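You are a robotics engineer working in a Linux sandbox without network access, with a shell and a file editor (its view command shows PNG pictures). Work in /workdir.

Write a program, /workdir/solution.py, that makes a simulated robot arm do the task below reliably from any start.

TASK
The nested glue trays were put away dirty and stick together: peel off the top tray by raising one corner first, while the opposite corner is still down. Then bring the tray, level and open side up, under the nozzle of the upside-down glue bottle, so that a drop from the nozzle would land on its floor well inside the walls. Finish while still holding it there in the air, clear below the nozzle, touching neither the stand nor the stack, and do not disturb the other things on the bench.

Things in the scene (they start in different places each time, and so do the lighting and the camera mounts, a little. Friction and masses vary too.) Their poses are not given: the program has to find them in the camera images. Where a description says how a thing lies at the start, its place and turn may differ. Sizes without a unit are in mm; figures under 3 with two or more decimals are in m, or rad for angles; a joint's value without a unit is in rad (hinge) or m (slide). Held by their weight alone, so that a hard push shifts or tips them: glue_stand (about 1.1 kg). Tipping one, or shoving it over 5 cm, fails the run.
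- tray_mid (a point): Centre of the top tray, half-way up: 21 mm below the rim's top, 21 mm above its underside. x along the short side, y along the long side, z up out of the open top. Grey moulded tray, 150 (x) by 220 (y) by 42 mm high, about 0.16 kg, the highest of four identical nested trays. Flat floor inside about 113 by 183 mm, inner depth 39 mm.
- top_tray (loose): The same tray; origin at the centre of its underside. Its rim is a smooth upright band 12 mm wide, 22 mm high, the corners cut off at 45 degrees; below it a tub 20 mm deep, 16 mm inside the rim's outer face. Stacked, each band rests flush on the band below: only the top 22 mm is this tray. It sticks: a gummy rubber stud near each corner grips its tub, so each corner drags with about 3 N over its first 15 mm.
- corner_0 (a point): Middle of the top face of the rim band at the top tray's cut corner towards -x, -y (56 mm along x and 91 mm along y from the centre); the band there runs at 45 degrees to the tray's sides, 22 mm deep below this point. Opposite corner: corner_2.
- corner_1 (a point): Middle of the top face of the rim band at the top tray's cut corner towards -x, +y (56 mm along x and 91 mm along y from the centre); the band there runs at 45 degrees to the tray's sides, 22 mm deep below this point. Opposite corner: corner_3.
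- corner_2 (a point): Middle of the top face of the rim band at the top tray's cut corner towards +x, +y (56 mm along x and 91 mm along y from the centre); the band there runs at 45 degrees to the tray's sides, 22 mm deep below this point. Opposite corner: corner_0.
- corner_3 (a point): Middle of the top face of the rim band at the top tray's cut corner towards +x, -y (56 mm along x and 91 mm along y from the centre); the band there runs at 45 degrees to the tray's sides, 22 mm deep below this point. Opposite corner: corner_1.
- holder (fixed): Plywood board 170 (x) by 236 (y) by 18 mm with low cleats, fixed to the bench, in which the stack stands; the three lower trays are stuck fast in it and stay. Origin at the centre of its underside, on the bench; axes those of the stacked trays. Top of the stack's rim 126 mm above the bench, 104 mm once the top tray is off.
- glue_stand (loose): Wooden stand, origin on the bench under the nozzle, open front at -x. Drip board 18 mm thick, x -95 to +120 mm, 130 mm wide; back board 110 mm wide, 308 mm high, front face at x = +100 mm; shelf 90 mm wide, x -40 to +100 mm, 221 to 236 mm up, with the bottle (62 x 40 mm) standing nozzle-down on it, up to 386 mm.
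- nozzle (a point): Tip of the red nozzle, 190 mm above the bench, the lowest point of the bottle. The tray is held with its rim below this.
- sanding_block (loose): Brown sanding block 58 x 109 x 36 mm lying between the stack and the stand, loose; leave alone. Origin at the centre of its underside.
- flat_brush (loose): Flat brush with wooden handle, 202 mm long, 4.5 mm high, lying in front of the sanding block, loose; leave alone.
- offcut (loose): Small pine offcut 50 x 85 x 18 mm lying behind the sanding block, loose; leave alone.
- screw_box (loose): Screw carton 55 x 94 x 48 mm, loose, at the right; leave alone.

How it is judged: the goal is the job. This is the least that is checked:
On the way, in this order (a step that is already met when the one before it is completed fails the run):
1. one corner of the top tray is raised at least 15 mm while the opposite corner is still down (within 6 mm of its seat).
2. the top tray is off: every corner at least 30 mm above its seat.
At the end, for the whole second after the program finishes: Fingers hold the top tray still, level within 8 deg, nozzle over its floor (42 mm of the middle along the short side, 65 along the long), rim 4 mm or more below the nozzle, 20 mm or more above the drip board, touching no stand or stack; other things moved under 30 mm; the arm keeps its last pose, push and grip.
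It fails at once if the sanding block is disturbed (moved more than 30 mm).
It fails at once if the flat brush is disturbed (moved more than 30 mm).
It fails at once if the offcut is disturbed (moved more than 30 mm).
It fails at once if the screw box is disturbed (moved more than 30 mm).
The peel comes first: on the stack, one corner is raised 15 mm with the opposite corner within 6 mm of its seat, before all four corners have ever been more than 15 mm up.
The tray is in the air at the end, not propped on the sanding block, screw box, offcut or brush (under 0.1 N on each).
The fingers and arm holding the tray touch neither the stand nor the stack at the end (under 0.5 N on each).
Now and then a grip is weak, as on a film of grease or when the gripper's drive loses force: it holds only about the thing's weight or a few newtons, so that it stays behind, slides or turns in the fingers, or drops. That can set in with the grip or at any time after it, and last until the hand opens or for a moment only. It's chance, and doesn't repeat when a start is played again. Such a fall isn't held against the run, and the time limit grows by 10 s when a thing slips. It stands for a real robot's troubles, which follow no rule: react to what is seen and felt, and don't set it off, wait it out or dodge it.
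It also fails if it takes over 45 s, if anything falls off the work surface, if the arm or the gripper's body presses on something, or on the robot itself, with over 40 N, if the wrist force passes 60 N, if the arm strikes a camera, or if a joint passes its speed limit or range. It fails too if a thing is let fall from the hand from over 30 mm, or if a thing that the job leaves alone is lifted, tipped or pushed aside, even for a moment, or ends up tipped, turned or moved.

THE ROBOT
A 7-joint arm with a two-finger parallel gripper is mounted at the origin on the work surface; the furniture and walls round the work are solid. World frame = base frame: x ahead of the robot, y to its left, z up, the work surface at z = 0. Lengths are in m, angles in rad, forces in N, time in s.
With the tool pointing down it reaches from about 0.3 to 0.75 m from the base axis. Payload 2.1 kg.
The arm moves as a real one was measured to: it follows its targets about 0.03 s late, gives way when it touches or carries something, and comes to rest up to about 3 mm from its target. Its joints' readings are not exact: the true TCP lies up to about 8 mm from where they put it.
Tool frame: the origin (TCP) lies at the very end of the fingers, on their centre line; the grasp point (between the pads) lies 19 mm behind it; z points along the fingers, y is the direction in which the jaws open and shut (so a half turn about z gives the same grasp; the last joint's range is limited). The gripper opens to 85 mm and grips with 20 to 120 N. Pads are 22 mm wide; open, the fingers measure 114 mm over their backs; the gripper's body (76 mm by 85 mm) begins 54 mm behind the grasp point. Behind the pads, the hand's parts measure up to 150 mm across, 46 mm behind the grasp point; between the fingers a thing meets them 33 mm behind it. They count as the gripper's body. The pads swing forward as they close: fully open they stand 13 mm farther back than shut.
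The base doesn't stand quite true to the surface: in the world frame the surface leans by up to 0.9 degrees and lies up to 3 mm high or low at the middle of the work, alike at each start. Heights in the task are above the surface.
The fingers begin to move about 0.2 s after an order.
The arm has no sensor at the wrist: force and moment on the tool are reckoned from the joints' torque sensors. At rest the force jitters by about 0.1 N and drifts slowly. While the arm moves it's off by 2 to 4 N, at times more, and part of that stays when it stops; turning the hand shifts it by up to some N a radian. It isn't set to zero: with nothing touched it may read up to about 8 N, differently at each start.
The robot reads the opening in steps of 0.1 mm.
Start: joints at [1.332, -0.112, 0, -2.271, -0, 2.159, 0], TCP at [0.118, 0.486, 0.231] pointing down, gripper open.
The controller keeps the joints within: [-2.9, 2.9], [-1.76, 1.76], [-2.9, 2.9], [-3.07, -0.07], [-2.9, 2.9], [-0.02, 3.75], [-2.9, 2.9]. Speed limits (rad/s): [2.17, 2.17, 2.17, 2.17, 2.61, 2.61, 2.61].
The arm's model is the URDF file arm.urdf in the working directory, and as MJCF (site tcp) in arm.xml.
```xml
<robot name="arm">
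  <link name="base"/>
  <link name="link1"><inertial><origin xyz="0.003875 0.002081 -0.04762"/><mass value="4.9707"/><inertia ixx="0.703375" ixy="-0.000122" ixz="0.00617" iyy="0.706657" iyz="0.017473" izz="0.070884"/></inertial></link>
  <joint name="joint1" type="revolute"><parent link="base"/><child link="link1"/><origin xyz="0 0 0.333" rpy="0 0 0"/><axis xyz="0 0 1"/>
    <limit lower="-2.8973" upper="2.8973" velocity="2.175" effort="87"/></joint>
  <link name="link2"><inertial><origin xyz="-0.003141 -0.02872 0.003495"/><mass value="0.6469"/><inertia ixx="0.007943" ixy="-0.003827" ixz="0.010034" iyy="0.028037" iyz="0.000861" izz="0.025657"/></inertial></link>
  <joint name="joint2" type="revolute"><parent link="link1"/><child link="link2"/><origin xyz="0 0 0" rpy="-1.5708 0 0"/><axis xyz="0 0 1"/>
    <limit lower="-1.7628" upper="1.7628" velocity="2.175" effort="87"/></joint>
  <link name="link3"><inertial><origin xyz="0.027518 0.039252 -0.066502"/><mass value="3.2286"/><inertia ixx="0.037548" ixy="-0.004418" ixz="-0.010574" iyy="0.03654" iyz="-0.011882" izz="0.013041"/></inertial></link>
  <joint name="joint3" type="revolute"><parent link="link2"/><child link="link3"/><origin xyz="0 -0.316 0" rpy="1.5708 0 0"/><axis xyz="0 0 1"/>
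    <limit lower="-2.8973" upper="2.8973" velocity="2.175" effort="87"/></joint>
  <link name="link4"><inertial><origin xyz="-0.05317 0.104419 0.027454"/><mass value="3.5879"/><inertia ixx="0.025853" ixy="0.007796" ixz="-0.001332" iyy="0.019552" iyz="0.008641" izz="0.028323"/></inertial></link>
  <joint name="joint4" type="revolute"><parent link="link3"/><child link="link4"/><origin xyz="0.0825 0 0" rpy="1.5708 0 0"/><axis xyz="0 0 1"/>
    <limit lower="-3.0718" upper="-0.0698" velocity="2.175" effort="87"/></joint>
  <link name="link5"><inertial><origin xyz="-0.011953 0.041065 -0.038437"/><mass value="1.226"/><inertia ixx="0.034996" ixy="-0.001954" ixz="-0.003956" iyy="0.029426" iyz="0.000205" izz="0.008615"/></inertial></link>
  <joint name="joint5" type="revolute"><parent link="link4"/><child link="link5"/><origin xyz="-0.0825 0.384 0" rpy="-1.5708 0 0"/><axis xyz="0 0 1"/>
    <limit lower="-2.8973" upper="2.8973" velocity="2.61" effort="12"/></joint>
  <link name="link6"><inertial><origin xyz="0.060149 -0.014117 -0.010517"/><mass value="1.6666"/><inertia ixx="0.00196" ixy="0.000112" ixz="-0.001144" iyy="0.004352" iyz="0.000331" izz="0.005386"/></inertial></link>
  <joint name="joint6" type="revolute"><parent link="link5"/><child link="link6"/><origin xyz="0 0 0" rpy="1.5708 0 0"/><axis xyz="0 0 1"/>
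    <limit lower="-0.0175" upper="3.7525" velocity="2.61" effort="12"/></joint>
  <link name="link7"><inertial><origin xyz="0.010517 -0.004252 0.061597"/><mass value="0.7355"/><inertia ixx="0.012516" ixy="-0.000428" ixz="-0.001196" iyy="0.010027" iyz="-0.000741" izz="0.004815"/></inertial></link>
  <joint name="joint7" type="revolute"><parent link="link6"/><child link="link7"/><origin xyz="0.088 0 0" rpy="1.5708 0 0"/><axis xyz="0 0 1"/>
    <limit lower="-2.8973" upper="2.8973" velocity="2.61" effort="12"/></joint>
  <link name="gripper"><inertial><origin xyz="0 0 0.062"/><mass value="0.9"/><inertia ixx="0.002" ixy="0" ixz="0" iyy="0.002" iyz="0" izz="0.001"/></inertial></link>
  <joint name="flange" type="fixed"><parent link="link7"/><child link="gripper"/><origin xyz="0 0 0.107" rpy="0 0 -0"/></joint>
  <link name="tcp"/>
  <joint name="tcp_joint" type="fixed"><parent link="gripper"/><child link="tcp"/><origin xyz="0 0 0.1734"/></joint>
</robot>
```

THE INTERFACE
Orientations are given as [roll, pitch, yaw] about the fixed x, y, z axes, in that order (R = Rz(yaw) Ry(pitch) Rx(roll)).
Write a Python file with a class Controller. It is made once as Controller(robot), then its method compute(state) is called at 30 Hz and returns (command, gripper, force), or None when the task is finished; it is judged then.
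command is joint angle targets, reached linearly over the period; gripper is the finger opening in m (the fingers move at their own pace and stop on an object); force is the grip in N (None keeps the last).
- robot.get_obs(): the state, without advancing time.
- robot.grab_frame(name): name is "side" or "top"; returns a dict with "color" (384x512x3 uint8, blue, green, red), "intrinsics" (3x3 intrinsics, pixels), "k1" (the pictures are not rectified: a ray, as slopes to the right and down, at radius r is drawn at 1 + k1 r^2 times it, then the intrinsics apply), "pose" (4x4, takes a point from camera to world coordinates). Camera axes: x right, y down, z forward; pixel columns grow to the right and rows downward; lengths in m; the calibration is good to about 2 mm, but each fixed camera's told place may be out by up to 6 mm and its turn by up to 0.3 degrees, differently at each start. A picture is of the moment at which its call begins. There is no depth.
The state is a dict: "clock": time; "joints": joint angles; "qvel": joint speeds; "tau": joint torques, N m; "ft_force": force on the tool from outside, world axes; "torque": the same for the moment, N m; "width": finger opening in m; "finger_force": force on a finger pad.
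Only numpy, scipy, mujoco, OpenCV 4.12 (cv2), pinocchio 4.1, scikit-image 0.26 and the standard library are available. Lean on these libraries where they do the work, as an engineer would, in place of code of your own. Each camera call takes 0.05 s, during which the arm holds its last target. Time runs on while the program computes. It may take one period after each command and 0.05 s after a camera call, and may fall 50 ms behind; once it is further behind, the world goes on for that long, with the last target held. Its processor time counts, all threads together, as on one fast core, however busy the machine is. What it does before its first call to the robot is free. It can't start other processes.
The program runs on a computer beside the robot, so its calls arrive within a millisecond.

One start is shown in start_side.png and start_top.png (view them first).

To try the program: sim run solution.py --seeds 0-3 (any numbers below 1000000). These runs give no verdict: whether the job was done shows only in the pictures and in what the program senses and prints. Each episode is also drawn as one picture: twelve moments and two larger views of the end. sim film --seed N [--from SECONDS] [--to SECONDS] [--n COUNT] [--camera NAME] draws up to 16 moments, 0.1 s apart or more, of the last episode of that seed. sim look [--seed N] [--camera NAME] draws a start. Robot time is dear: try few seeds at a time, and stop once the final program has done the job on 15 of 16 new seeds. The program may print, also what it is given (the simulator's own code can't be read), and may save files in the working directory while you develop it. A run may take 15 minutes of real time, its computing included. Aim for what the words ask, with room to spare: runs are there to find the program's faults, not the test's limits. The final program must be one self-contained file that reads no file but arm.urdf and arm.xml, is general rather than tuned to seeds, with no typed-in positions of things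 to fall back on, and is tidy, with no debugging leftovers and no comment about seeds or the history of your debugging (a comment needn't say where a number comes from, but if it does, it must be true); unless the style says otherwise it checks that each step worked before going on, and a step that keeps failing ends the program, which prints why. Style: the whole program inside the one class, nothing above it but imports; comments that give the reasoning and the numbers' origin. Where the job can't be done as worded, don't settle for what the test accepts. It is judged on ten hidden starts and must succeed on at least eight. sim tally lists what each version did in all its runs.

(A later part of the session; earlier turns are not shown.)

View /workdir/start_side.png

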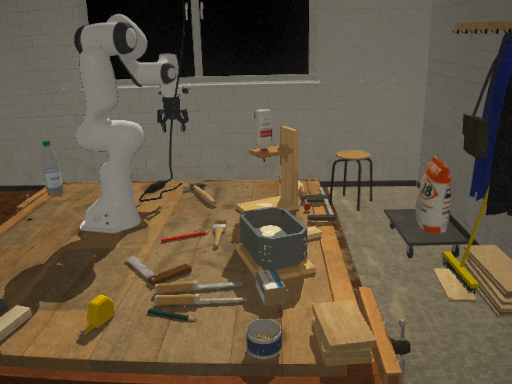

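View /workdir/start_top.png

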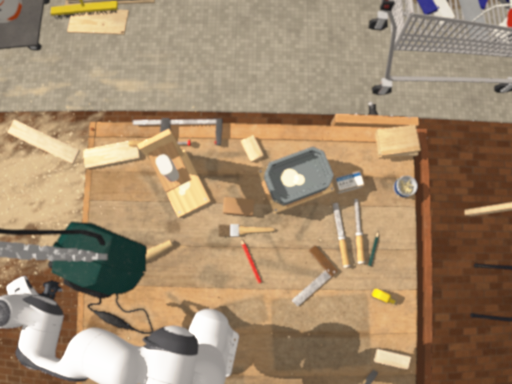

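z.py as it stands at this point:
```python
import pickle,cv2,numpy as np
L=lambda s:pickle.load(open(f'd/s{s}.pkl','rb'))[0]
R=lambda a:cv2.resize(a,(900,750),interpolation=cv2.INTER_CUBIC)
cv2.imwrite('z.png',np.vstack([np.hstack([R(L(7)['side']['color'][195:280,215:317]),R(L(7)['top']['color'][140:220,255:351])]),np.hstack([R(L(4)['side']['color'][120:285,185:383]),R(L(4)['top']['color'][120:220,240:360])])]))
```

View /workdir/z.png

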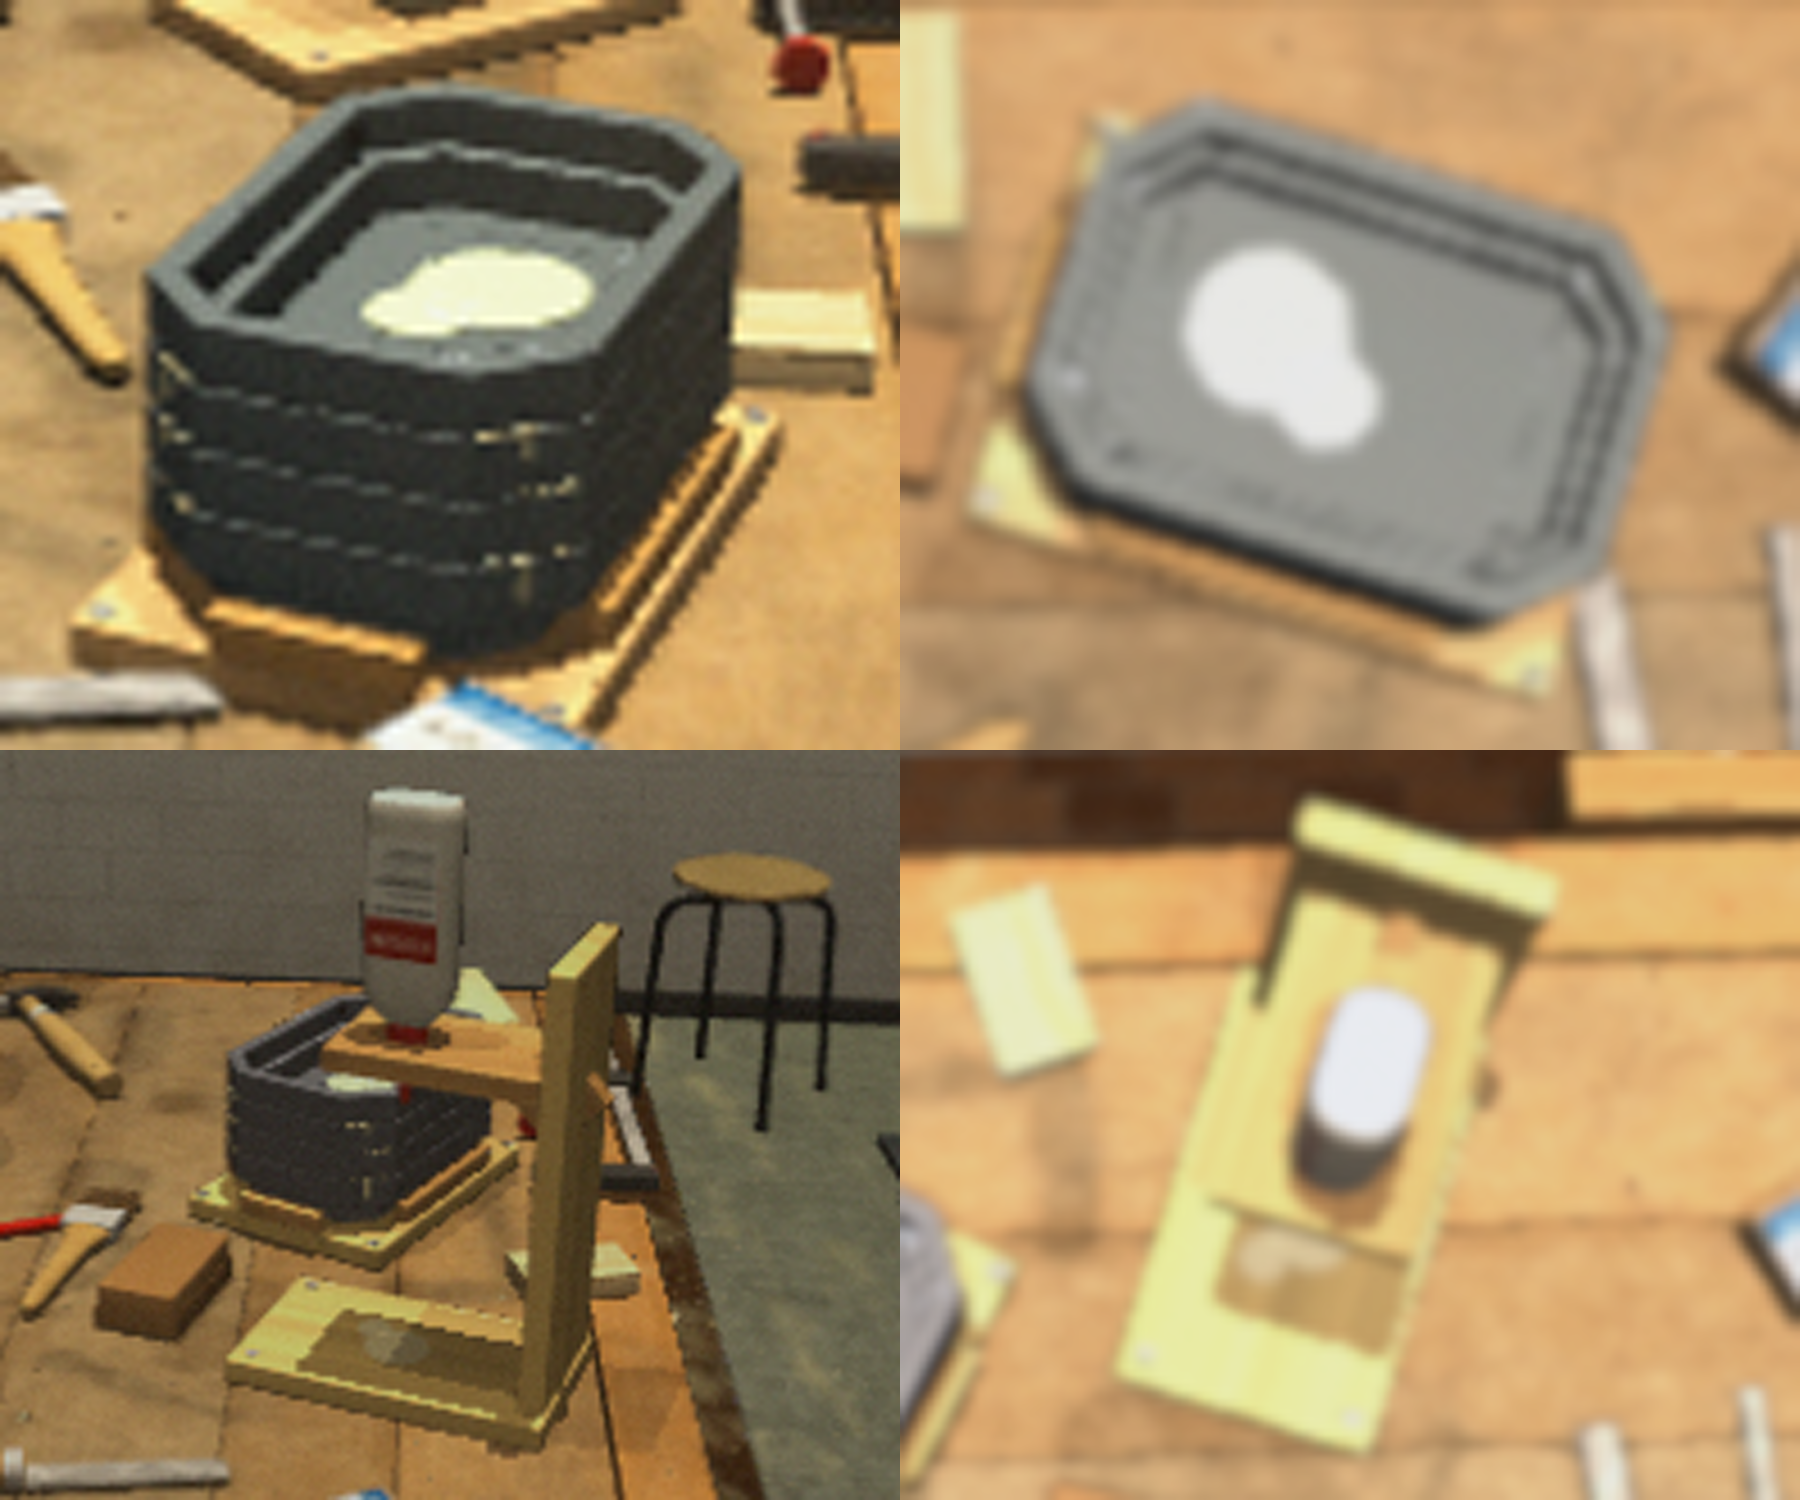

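```bash
cd /workdir; python3 -c "import mujoco,scipy;print(mujoco.__version__,scipy.__version__)"
cat > f.py <<'E'
import pickle,cv2,numpy as np
T=[]
for s in [0,1,2,3,5,8,10,11]:
    f=pickle.load(open(f'd/s{s}.pkl','rb'))[0]
    for a in (f['top']['color'][90:270,100:400],f['side']['color'][130:310,130:430]):
        a=a.astype(np.float32)
        c=np.log((a[...,2]+4)/(a[...,0]+4))
        T.append(cv2.resize(cv2.applyColorMap(np.clip((c+.2)*255/1.0,0,255).astype(np.uint8),cv2.COLORMAP_JET),None,fx=1.6,fy=1.6))
im=np.vstack([np.hstack(T[i:i+4]) for i in range(0,16,4)])
bar=cv2.applyColorMap(np.tile(np.linspace(0,255,im.shape[1]).astype(np.uint8),(30,1)),cv2.COLORMAP_JET)
for i in range(10): cv2.putText(bar,f'|{i/10-.2:.1f}',(i*im.shape[1]//10,22),0,.7,(0,0,0),2)
cv2.imwrite('z.png',np.vstack([im,bar]))
E
python3 f.py
```

View /workdir/z.png

```text
3.10.0 1.16.1
```

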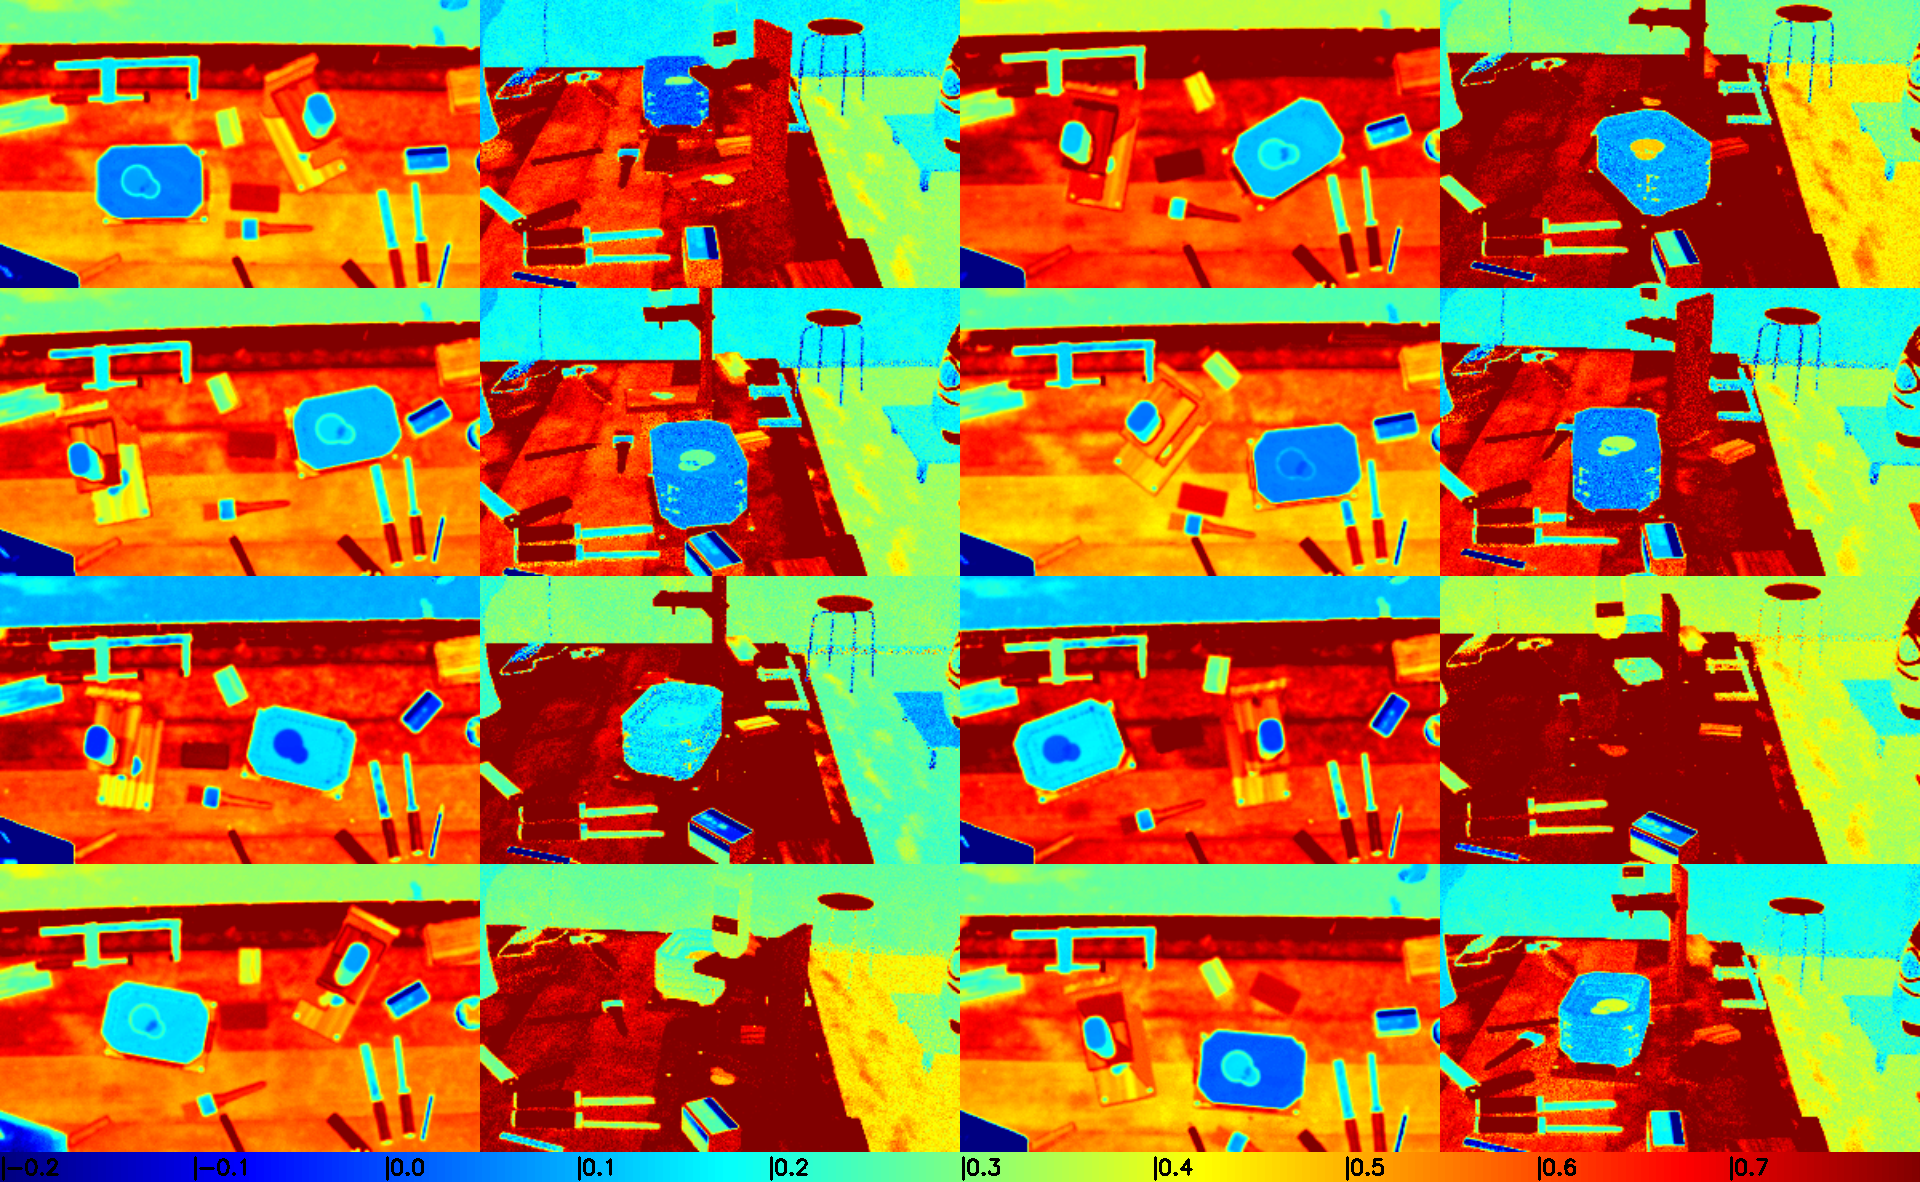

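```bash
cd /workdir; python3 -c "import mujoco;print(mujoco.mj_multiRay.__doc__)"
cat > p1.py <<'E'
import cv2
import mujoco
import numpy as np
from scipy.ndimage import maximum_filter
from scipy.optimize import least_squares
from scipy.spatial.transform import Rotation


class Controller:
    """Peels the top tray off the stack and holds it under the glue nozzle."""

    DT = 1 / 30

    # Sizes from the task sheet. A tray's frame here has its origin at the centre
    # of the rim's top; the stack's frame is that of the top tray on its seat.
    SEAT_Z = 0.126
    BAND = 0.012
    BAND_DEPTH = 0.022
    FLOOR_DEPTH = 0.039
    TRAY_HEIGHT = 0.042
    BOTTLE_Z = 0.386

    class GiveUp(Exception):
        """The job cannot go on; the message says why."""

    class Retry(Exception):
        """This grip failed, but a new one may work; the message says why."""

    def __init__(self, robot):
        cv2.setNumThreads(1)
        self.robot = robot
        self.build_scene()
        self.pixel_shift = {"side": np.zeros(2), "top": np.zeros(2)}
        self.views = {}
        self.tray_tint = {}
        self.state = None
        self.steps = self.job()

    # ------------------------------------------------------------------ geometry

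    @staticmethod
    def pose(position=(0, 0, 0), rotvec=(0, 0, 0)):
        T = np.eye(4)
        T[:3, :3] = cv2.Rodrigues(np.array(rotvec, float))[0]
        T[:3, 3] = position
        return T

    @staticmethod
    def apply(T, points):
        return np.asarray(points) @ T[:3, :3].T + T[:3, 3]

    @staticmethod
    def yaw(T):
        return np.arctan2(T[1, 0], T[0, 0])

    @staticmethod
    def tilt(T):
        return np.degrees(np.arccos(np.clip(T[2, 2], -1, 1)))

    @staticmethod
    def octagon(inset):
        """The tray's outline, `inset` inside the rim's outer face."""
        a, b = 0.075 - inset, 0.110 - inset
        # The 45 degree cuts: the band's middle (inset 6 mm) passes through (56, 91) mm.
        c = 0.056 + 0.091 + (0.006 - inset) * np.sqrt(2)
        half = np.array([(a, c - a), (c - b, b), (b - c, b), (-a, c - a)])
        return np.vstack([half, -half])

    @staticmethod
    def rectangle(x0, x1, half_y):
        return np.array([(x0, -half_y), (x1, -half_y), (x1, half_y), (x0, half_y)])

    @staticmethod
    def prism(outline, z0, z1):
        """Corners of an upright prism: the lower ring, then the upper."""
        return np.array([(x, y, z) for z in (z0, z1) for x, y in outline])

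    @staticmethod
    def edge_samples(prisms):
        """Points every 8 mm (2 to 3 pixels) on the prisms' edges, and the edges' directions."""
        points, directions = [], []
        for corners in prisms:
            low, high = np.split(corners, 2)
            ends = np.vstack([np.roll(low, 1, 0), np.roll(high, 1, 0), high])
            for a, b in zip(np.vstack([low, high, low]), ends):
                length = np.linalg.norm(b - a)
                count = int(length / 0.008)
                points += [a + (b - a) * (i + 0.5) / count for i in range(count)]
                directions += [(b - a) / length] * count
        return np.array(points), np.array(directions)

    def build_scene(self):
        """One MuJoCo model serves for kinematics, lines of sight and clearances."""
        prism, octagon, rectangle = self.prism, self.octagon, self.rectangle

        def hollow(top):
            # Band, tub wall and floor in convex pieces. The tub's inner face is
            # 18.5 mm in: the floor is 113 mm wide and the tray 150 mm.
            parts = [prism(octagon(0.016), top - self.TRAY_HEIGHT, top - self.FLOOR_DEPTH)]
            for outer, inner, z0, z1 in ((0, self.BAND, -self.BAND_DEPTH, 0),
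                                         (self.BAND, 0.0185, -self.BAND_DEPTH, -0.020),
                                         (0.016, 0.0185, -self.FLOOR_DEPTH, -self.BAND_DEPTH)):
                for i in range(8):
                    piece = np.vstack([octagon(outer)[[i - 1, i]], octagon(inner)[[i, i - 1]]])
                    parts.append(prism(piece, top + z0, top + z1))
            return parts

        band = prism(octagon(0), -self.BAND_DEPTH, 0)
        tub = prism(octagon(0.016), -self.TRAY_HEIGHT, -self.BAND_DEPTH)
        inside = [prism(octagon(self.BAND), -0.020, 0),
                  prism(octagon(0.0185), -self.FLOOR_DEPTH, -0.020)]
        boards = [prism(rectangle(-0.095, 0.120, 0.065), 0, 0.018),
                  prism(rectangle(0.100, 0.118, 0.055), 0.018, 0.308),
                  prism(rectangle(-0.040, 0.100, 0.045), 0.221, 0.236)]
        solids = {
            "tray": hollow(0),
            "stack": hollow(-self.BAND_DEPTH) + hollow(-2 * self.BAND_DEPTH)[1:9]
            + [prism(octagon(0), -4 * self.BAND_DEPTH, -3 * self.BAND_DEPTH)],
            "stand": boards + [prism(rectangle(-0.031, 0.031, 0.020), 0.236, self.BOTTLE_Z),
                               prism(rectangle(-0.005, 0.005, 0.005), 0.190, 0.221)],
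        }
        self.tray_corners = np.vstack([band, tub[:8]])
        self.edges = {
            "tray": self.edge_samples([band, tub] + inside),
            "stack": self.edge_samples([prism(octagon(0), -3 * self.BAND_DEPTH, 0)] + inside),
            "stand": self.edge_samples(boards),
        }

        spec = mujoco.MjSpec.from_file("arm.xml")
        kind = mujoco.mjtGeom
        for name, parts in solids.items():
            body = spec.worldbody.add_body(name=name, mocap=True, pos=[0, 0, -9])
            for i, corners in enumerate(parts):
                spec.add_mesh(name=f"{name}{i}", uservert=corners.ravel())
                body.add_geom(type=kind.mjGEOM_MESH, meshname=f"{name}{i}")
        # The hand as the task sheet gives it (body, linkage, fingers), measured from the flange.
        for half_x, half_y, z0, z1 in ((0.038, 0.043, 0, 0.100), (0.020, 0.070, 0.050, 0.125),
                                       (0.014, 0.035, 0.125, 0.173)):
            spec.body("gripper").add_geom(type=kind.mjGEOM_BOX, pos=[0, 0, (z0 + z1) / 2],
                                          size=[half_x, half_y, (z1 - z0) / 2])
        # The model file has no shapes for the links: these are rough envelopes.
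        for link, radius, ends in (("link7", 0.055, [0, 0, -0.040, 0, 0, 0.060]),
                                   ("link6", 0.060, [0, 0, 0, 0.088, 0, 0]),
                                   ("link5", 0.060, [0, 0, 0, 0, 0.070, 0]),
                                   ("link5", 0.065, [0, 0.060, 0, 0, 0, -0.300]),
                                   ("link4", 0.075, [0, 0, -0.050, 0, 0, 0.050]),
                                   ("link3", 0.070, [0.0825, 0, 0, 0, 0, -0.316])):
            spec.body(link).add_geom(type=kind.mjGEOM_CAPSULE, size=[radius, 0, 0], fromto=ends)
        self.model = spec.compile()
        self.data = mujoco.MjData(self.model)

    def put(self, name, T):
        """Move a thing in the scene model."""
        i = self.model.body(name).mocapid[0]
        self.data.mocap_pos[i] = T[:3, 3]
        mujoco.mju_mat2Quat(self.data.mocap_quat[i], T[:3, :3].flatten())

    def forward(self, joints):
        """Put the model's arm at `joints` and return the TCP's pose."""
        self.data.qpos[:] = joints
        mujoco.mj_kinematics(self.model, self.data)
        T = np.eye(4)
        T[:3, :3] = self.data.site_xmat[0].reshape(3, 3)
        T[:3, 3] = self.data.site_xpos[0]
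        return T

    # -------------------------------------------------------------------- vision

    def look(self):
        """Take both pictures. 'warmth', log(red / blue), tells wood from grey in light and shade."""
        for name in self.pixel_shift:
            view = dict(self.robot.grab_frame(name))
            view["color"] = cv2.GaussianBlur(view["color"].astype(np.float32), (0, 0), 0.5)
            view["warmth"] = np.log((view["color"][..., 2] + 4) / (view["color"][..., 0] + 4))
            self.views[name] = view

    def project(self, camera, points):
        view = self.views[camera]
        local = (points - view["pose"][:3, 3]) @ view["pose"][:3, :3]
        slopes = local[..., :2] / local[..., 2:]
        slopes *= 1 + view["k1"] * np.sum(slopes ** 2, -1, keepdims=True)
        K = view["intrinsics"]
        return slopes * K.diagonal()[:2] + K[:2, 2] + self.pixel_shift[camera]

    @staticmethod
    def sample(image, pixels):
        return cv2.remap(image, pixels.astype(np.float32), None, cv2.INTER_LINEAR,
                         borderMode=cv2.BORDER_REPLICATE)

    def plan_view(self, height, cell):
        """The top picture's warmth laid on a level plane over the arm's reach, and that grid."""
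        x, y = np.mgrid[0.15:0.95:cell, -0.75:0.75:cell]
        grid = np.dstack([x, y, np.full_like(x, height)])
        return self.sample(self.views["top"]["warmth"], self.project("top", grid)), grid

    def cast(self, camera, points):
        """Body (0 if none), distance and surface normal first met on the way to each point."""
        eye = self.views[camera]["pose"][:3, 3].copy()
        rays = points - eye
        rays /= np.linalg.norm(rays, axis=1, keepdims=True)
        count = len(rays)
        geom, distance, normal = np.zeros(count, np.int32), np.zeros(count), np.zeros(3 * count)
        mujoco.mj_multiRay(self.model, self.data, eye, rays.ravel(), None, True, -1,
                           geom, distance, normal, count, 4.0)
        return (np.where(geom < 0, 0, self.model.geom_bodyid[geom]),
                np.where(geom < 0, np.inf, distance), normal.reshape(-1, 3))

    def match_edges(self, name, T, camera, reach):
        """Pair the visible model edges with picture edges up to `reach` pixels away.

        Returns model points, their picture points, the edges' normals in the picture,
        and weights that are zero where no edge was found.
        """
        view = self.views[camera]
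        local, along = self.edges[name]
        points = self.apply(T, local)
        sight = points - view["pose"][:3, 3]
        depth = np.linalg.norm(sight, axis=1)
        seen = self.cast(camera, points)[1] > depth - 0.002
        if not seen.any():
            return np.zeros((0, 3)), np.zeros((0, 2)), np.zeros((0, 2)), np.zeros(0)
        local, points = local[seen], points[seen]
        # What lies 1.2 pixels to either side says what sort of edge to expect.
        across = np.cross(sight[seen], along[seen] @ T[:3, :3].T)
        across *= (1.2 * depth[seen] / view["intrinsics"][0, 0]
                   / np.linalg.norm(across, axis=1))[:, None]
        grey, upward, free = [], [], True
        for side in (-1, 1):
            body, distance, normal = self.cast(camera, points + side * across)
            grey.append(np.isin(body, [self.model.body("tray").id, self.model.body("stack").id]))
            upward.append(normal[:, 2] > 0.7)
            on_stand = body == self.model.body("stand").id
            behind = distance > depth[seen]
            free &= (body == 0) | (on_stand | grey[-1] & behind if name == "stand"
                                   else grey[-1] | on_stand & behind)

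        pixels = self.project(camera, points)
        normals = self.project(camera, points + across) - pixels
        normals /= np.linalg.norm(normals, axis=1, keepdims=True)
        offsets = np.arange(-reach - 1, reach + 1.1, 0.25)
        profile = self.sample(view["color"], pixels[:, None] + offsets[:, None] * normals[:, None])
        # Change of colour over 1.5 pixels, as a share of the brightness nearby.
        step = (profile[:, 6:] - profile[:, :-6]) / (profile.mean((1, 2), keepdims=True) + 10)
        offsets = offsets[3:-3]
        if name == "stand":
            strength = np.linalg.norm(step, axis=2) / np.sqrt(3)
        else:
            # Outline: red less tinted blue is zero all over a tray and positive on wood.
            # Within the trays: faces turned up are brighter than walls.
            outline = 1.0 * grey[0] - grey[1]
            crease = (1.0 * upward[1] - upward[0]) * (grey[0] & grey[1])
            free &= (outline != 0) | (crease != 0)
            woodiness = step[..., 2] - np.exp(self.tray_tint[camera]) * step[..., 0]
            strength = outline[:, None] * woodiness + 0.5 * crease[:, None] * step.mean(2)
        peak = (strength[:, 1:-1] > strength[:, :-2]) & (strength[:, 1:-1] >= strength[:, 2:])
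        strength, offsets = strength[:, 1:-1] * peak, offsets[1:-1]
        best = np.argmax(strength * np.exp(-0.5 * (offsets / reach) ** 2), axis=1)
        weights = np.clip((strength[np.arange(len(best)), best] - 0.04) / 0.10, 0, 1)
        found = pixels + offsets[best, None] * normals
        return local[free], found[free], normals[free], weights[free]

    def fit(self, name, T, reaches=(5, 3, 2, 1.5)):
        """Refine a pose on the edges in both pictures.

        The loose tray has six freedoms. Stack and stand have three, and each picture
        may shift a little, since the cameras' told poses are out by a pixel or two.
        Returns the pose, the share of the expected edges found, and those shifts.
        """
        loose = name == "tray"

        def moved(p):
            return T @ (self.pose(p[:3], p[3:6]) if loose else self.pose((*p[:2], 0), (0, 0, p[2])))

        def misses(p):
            shifts = np.zeros((2, 2)) if loose else p[3:].reshape(2, 2)
            now = moved(p)
            return np.concatenate([
                np.sum((self.project(camera, self.apply(now, local)) + shift - found) * normals, 1)
                for camera, shift, (local, found, normals, _) in zip(self.views, shifts, matches)])

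        scale = np.array([0.003] * 3 + [0.03] * 3 if loose else [0.003, 0.003, 0.03, 1, 1, 1, 1])
        prior = np.array([0.3] * 6 if loose else [0, 0, 0, 0.3, 0.3, 0.3, 0.3]) / scale
        for reach in reaches:
            self.put(name, T)
            if name == "stack":
                self.put("tray", T)
            self.forward(self.state["joints"])
            matches = [self.match_edges(name, T, camera, reach) for camera in self.views]
            weights = np.concatenate([match[3] for match in matches])
            p = least_squares(lambda p: np.r_[weights * misses(p), prior * p], 0 * scale,
                              x_scale=scale, loss="soft_l1", f_scale=0.5, max_nfev=8).x
            good = (np.abs(misses(p)) < 1) & (weights > 0)
            T = moved(p)
        return T, good.sum() / max(len(good), 40), p[-4:].reshape(2, 2)

    def find_stack(self):
        """The stack is the grey octagon on the wood."""
        cell, half = 0.005, 28
        warmth, grid = self.plan_view(self.SEAT_Z, cell)
        trials = []
        for yaw in np.radians(np.arange(-90, 90, 5)):
            turn = self.pose(rotvec=(0, 0, yaw))[:2, :2]
            corners = np.round(self.octagon(0) @ turn.T / cell + half).astype(np.int32)
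            template = np.ones((2 * half + 1,) * 2, np.float32)
            cv2.fillConvexPoly(template, corners[:, ::-1].copy(), 0)
            _, score, _, (j, i) = cv2.minMaxLoc(
                cv2.matchTemplate(warmth, template, cv2.TM_CCOEFF_NORMED))
            trials.append((score, self.pose(grid[i + half, j + half], (0, 0, yaw))))
        T = max(trials, key=lambda trial: trial[0])[1]
        # The trays' colour in this light; a low percentile, as the stand may hide much of them.
        inner = self.apply(T, self.edges["stack"][0] * (0.8, 0.8, 1))
        for camera, view in self.views.items():
            self.tray_tint[camera] = np.percentile(
                self.sample(view["warmth"], self.project(camera, inner)[None]), 25)
        return self.fit("stack", T, (5, 3, 3))

    def find_stand(self):
        """Look for the bottle (white from above, red label from the side), then for the turn."""
        cell = 0.004
        warmth, grid = self.plan_view(self.BOTTLE_Z, cell)
        # Difference of Gaussians sized for the bottle's 62 x 40 mm end.
        spot = (cv2.GaussianBlur(warmth, (0, 0), 0.035 / cell)
                - cv2.GaussianBlur(warmth, (0, 0), 0.012 / cell))
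        peaks = np.argwhere((spot == maximum_filter(spot, 11)) & (spot > 0.08))
        if not len(peaks):
            raise self.GiveUp("the glue bottle is not in sight")
        tops = grid[tuple(peaks.T)]
        axes = tops[:, None] - np.linspace(0.02, 0.13, 30)[:, None] * (0, 0, 1)
        color = self.sample(self.views["side"]["color"], self.project("side", axes)) + 4
        redness = np.sort(np.log(color[..., 2] * color[..., 0] / color[..., 1] ** 2), 1)
        top = tops[np.argmax(spot[tuple(peaks.T)] * redness[:, -6:].mean(1))]

        trials = []
        for yaw in np.radians(np.arange(-90, 91, 6)) + np.arctan2(top[1], top[0]):
            T = self.pose((*top[:2], 0), (0, 0, yaw))
            self.put("stand", T)
            self.forward(self.state["joints"])
            score = sum(self.match_edges("stand", T, camera, 2.5)[3].mean() for camera in self.views)
            trials.append((score, T))
        trials.sort(key=lambda trial: -trial[0])
        return max((self.fit("stand", T, (5, 3, 3)) for _, T in trials[:4]), key=lambda f: f[1])
E
cat > off.py <<'E'
import pickle,cv2,numpy as np,time,sys
from p1 import Controller
np.set_printoptions(precision=3,suppress=True)
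class R:
    def __init__(s,f): s.f=f
    def grab_frame(s,n): return s.f[n]
def draw(c,items,cam,ctr,half=(80,60),k=3):
    p=c.project(cam,np.array(ctr)).astype(int); o=np.clip(p-half,0,[512-2*half[0],384-2*half[1]])
    im=cv2.resize(np.clip(c.views[cam]['color'][o[1]:o[1]+2*half[1],o[0]:o[0]+2*half[0]],0,255).astype(np.uint8),None,fx=k,fy=k,interpolation=cv2.INTER_CUBIC)
    for n,T in items:
        c.put(n,T); c.forward(c.state['joints'])
        l,f,nn,w=c.match_edges(n,T,cam,2)
        for q,ww in zip(c.project(cam,c.apply(T,l)),w): cv2.circle(im,tuple(((q-o+.5)*k-.5).round().astype(int)),1,(0,255,0) if ww>0 else (0,0,255),-1)
    return im
if __name__=='__main__':
  Controller.job=lambda s:None
  I=[]
  for s in range(16):
    f,_,st=pickle.load(open(f'd/s{s}.pkl','rb'))
    c=Controller(R(f)); c.state=st; t=time.process_time(); c.look()
    A,qa,sa=c.find_stack(); t1=time.process_time(); B,qb,sb=c.find_stand(); t2=time.process_time()
    print(s,A[:2,3],'%.1f %.2f'%(np.degrees(c.yaw(A)),qa),sa.ravel().round(1),'|',B[:2,3],'%.1f %.2f'%(np.degrees(c.yaw(B)),qb),sb.ravel().round(1),'%.2f %.2f'%(t1-t,t2-t1))
    for cam in c.views: I.append(draw(c,[('stack',A),('stand',B)],cam,(A[:3,3]+B[:3,3])/2+[0,0,.1],(125,85),2))
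  for j in (0,1): cv2.imwrite(f'z{j}.png',np.vstack([np.hstack(I[i:i+4]) for i in range(16*j,16*j+16,4)]))
E
OMP_NUM_THREADS=1 python3 off.py
```

View /workdir/z0.png

```text
mj_multiRay(m: mujoco._structs.MjModel, d: mujoco._structs.MjData, pnt: typing.Annotated[numpy.typing.NDArray[numpy.float64], "[3, 1]"], vec: typing.Annotated[numpy.typing.NDArray[numpy.float64], "[m, 1]"], geomgroup: typing.Annotated[numpy.typing.NDArray[numpy.uint8], "[6, 1]"] | None, flg_static: bool, bodyexclude: typing.SupportsInt | typing.SupportsIndex, geomid: typing.Annotated[numpy.typing.NDArray[numpy.int32], "[m, 1]", "flags.writeable"], dist: typing.Annotated[numpy.typing.NDArray[numpy.float64], "[m, 1]", "flags.writeable"], normal: typing.Annotated[numpy.typing.NDArray[numpy.float64], "[m, 1]", "flags.writeable"] | None, nray: typing.SupportsInt | typing.SupportsIndex, cutoff: typing.SupportsFloat | typing.SupportsIndex) -> None

Intersect multiple rays emanating from a single point, compute normals if given. Similar semantics to mj_ray, but vec, normal and dist are arrays. Geoms further than cutoff are ignored.

0 [0.494 0.084] 1.1 0.72 [-2.  -0.4  0.7  0.4] | [ 0.611 -0.268] 28.7 0.32 [ 0.   0.2  0.2 -0.2] 0.10 0.25
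1 [ 0.534 -0.323] 31.3 0.88 [ 0.9  0.9 -1.5  1.4] | [0.51  0.083] -11.2 0.61 [ 1.7  0.4 -2.9 -0.4] 0.08 0.25
2 [ 0.565 -0.351] 9.8 0.87 [-1.7 -0.5  1.8 -0.1] | [0.468 0.166] 9.0 0.82 [-0.8 -0.7  0.8 -0.9] 0.08 0.24
3 [ 0.488 -0.341] 5.4 0.69 [-0.5  2.1  2.7  0.8] | [ 0.477 -0.002] -39.0 0.54 [ 17.    3.7   6.3 -17. ] 0.08 0.23
4 [ 0.549 -0.005] -28.9 0.74 [-0.2  0.2  2.   0.7] | [ 0.584 -0.297] -19.4 0.74 [-1.4 -0.6 -1.3  2.3] 0.08 0.25
5 [ 0.501 -0.257] -15.0 0.97 [-0.9 -1.2  1.1 -0.2] | [0.463 0.113] -7.7 0.46 [ 7.8 -2.4 -4.2 -8.7] 0.08 0.24
6 [0.534 0.198] -9.4 0.37 [ 0.   2.3  2.7 -1. ] | [ 0.61  -0.236] -8.8 0.73 [ 1.1 -0.8  0.6 -0.7] 0.08 0.26
7 [ 0.552 -0.321] -18.8 0.87 [-1.7  0.2  2.  -0.9] | [0.519 0.171] 39.6 0.66 [-1.5 -0.4 -2.2  0.5] 0.08 0.27
8 [0.529 0.073] 20.3 0.46 [ -1.5  -5.2 -17.2   1.4] | [ 0.488 -0.266] 8.3 0.80 [-0.4  0.5 -0.1  0.7] 0.09 0.27
9 [ 0.558 -0.342] 9.2 0.63 [-2.2 -0.9 -0.3 -0.6] | [0.481 0.105] 6.5 0.57 [-2.4 -1.6 -3.6 -1.2] 0.08 0.25
10 [0.527 0.008] -12.4 0.35 [ 4.6 -1.3 -5.8 -0.8] | [ 0.648 -0.387] -27.1 0.43 [-8.  -3.9 -3.2  7.8] 0.08 0.26
11 [ 0.452 -0.23 ] -5.1 0.85 [-1.1 -1.6  1.2  3. ] | [0.484 0.075] 12.8 0.58 [-2.1 -0.2  4.   3.4] 0.08 0.25
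12 [ 0.575 -0.292] 13.2 0.83 [-1.2  0.1  0.4 -0.8] | [0.528 0.13 ] 17.7 0.77 [-2.5 -0.  -1.6 -0.2] 0.08 0.25
13 [ 0.541 -0.317] -16.9 0.92 [-2.4 -0.6  1.5 -0.2] | [0.581 0.233] -73.4 0.23 [ 1.1  0.8  1.7 -1.1] 0.08 0.24
14 [ 0.545 -0.354] 22.6 0.94 [-0.5  1.1 -1.3 -0.4] | [0.456 0.041] -32.8 0.65 [-1.1  0.5 -2.6  0.2] 0.08 0.24
15 [ 0.609 -0.348] -2.7 0.92 [-0.9  0.8  0.2  0.8] | [0.506 0.177] -2.9 0.61 [-1.2 -0.8 -5.   3.2] 0.08 0.24
```

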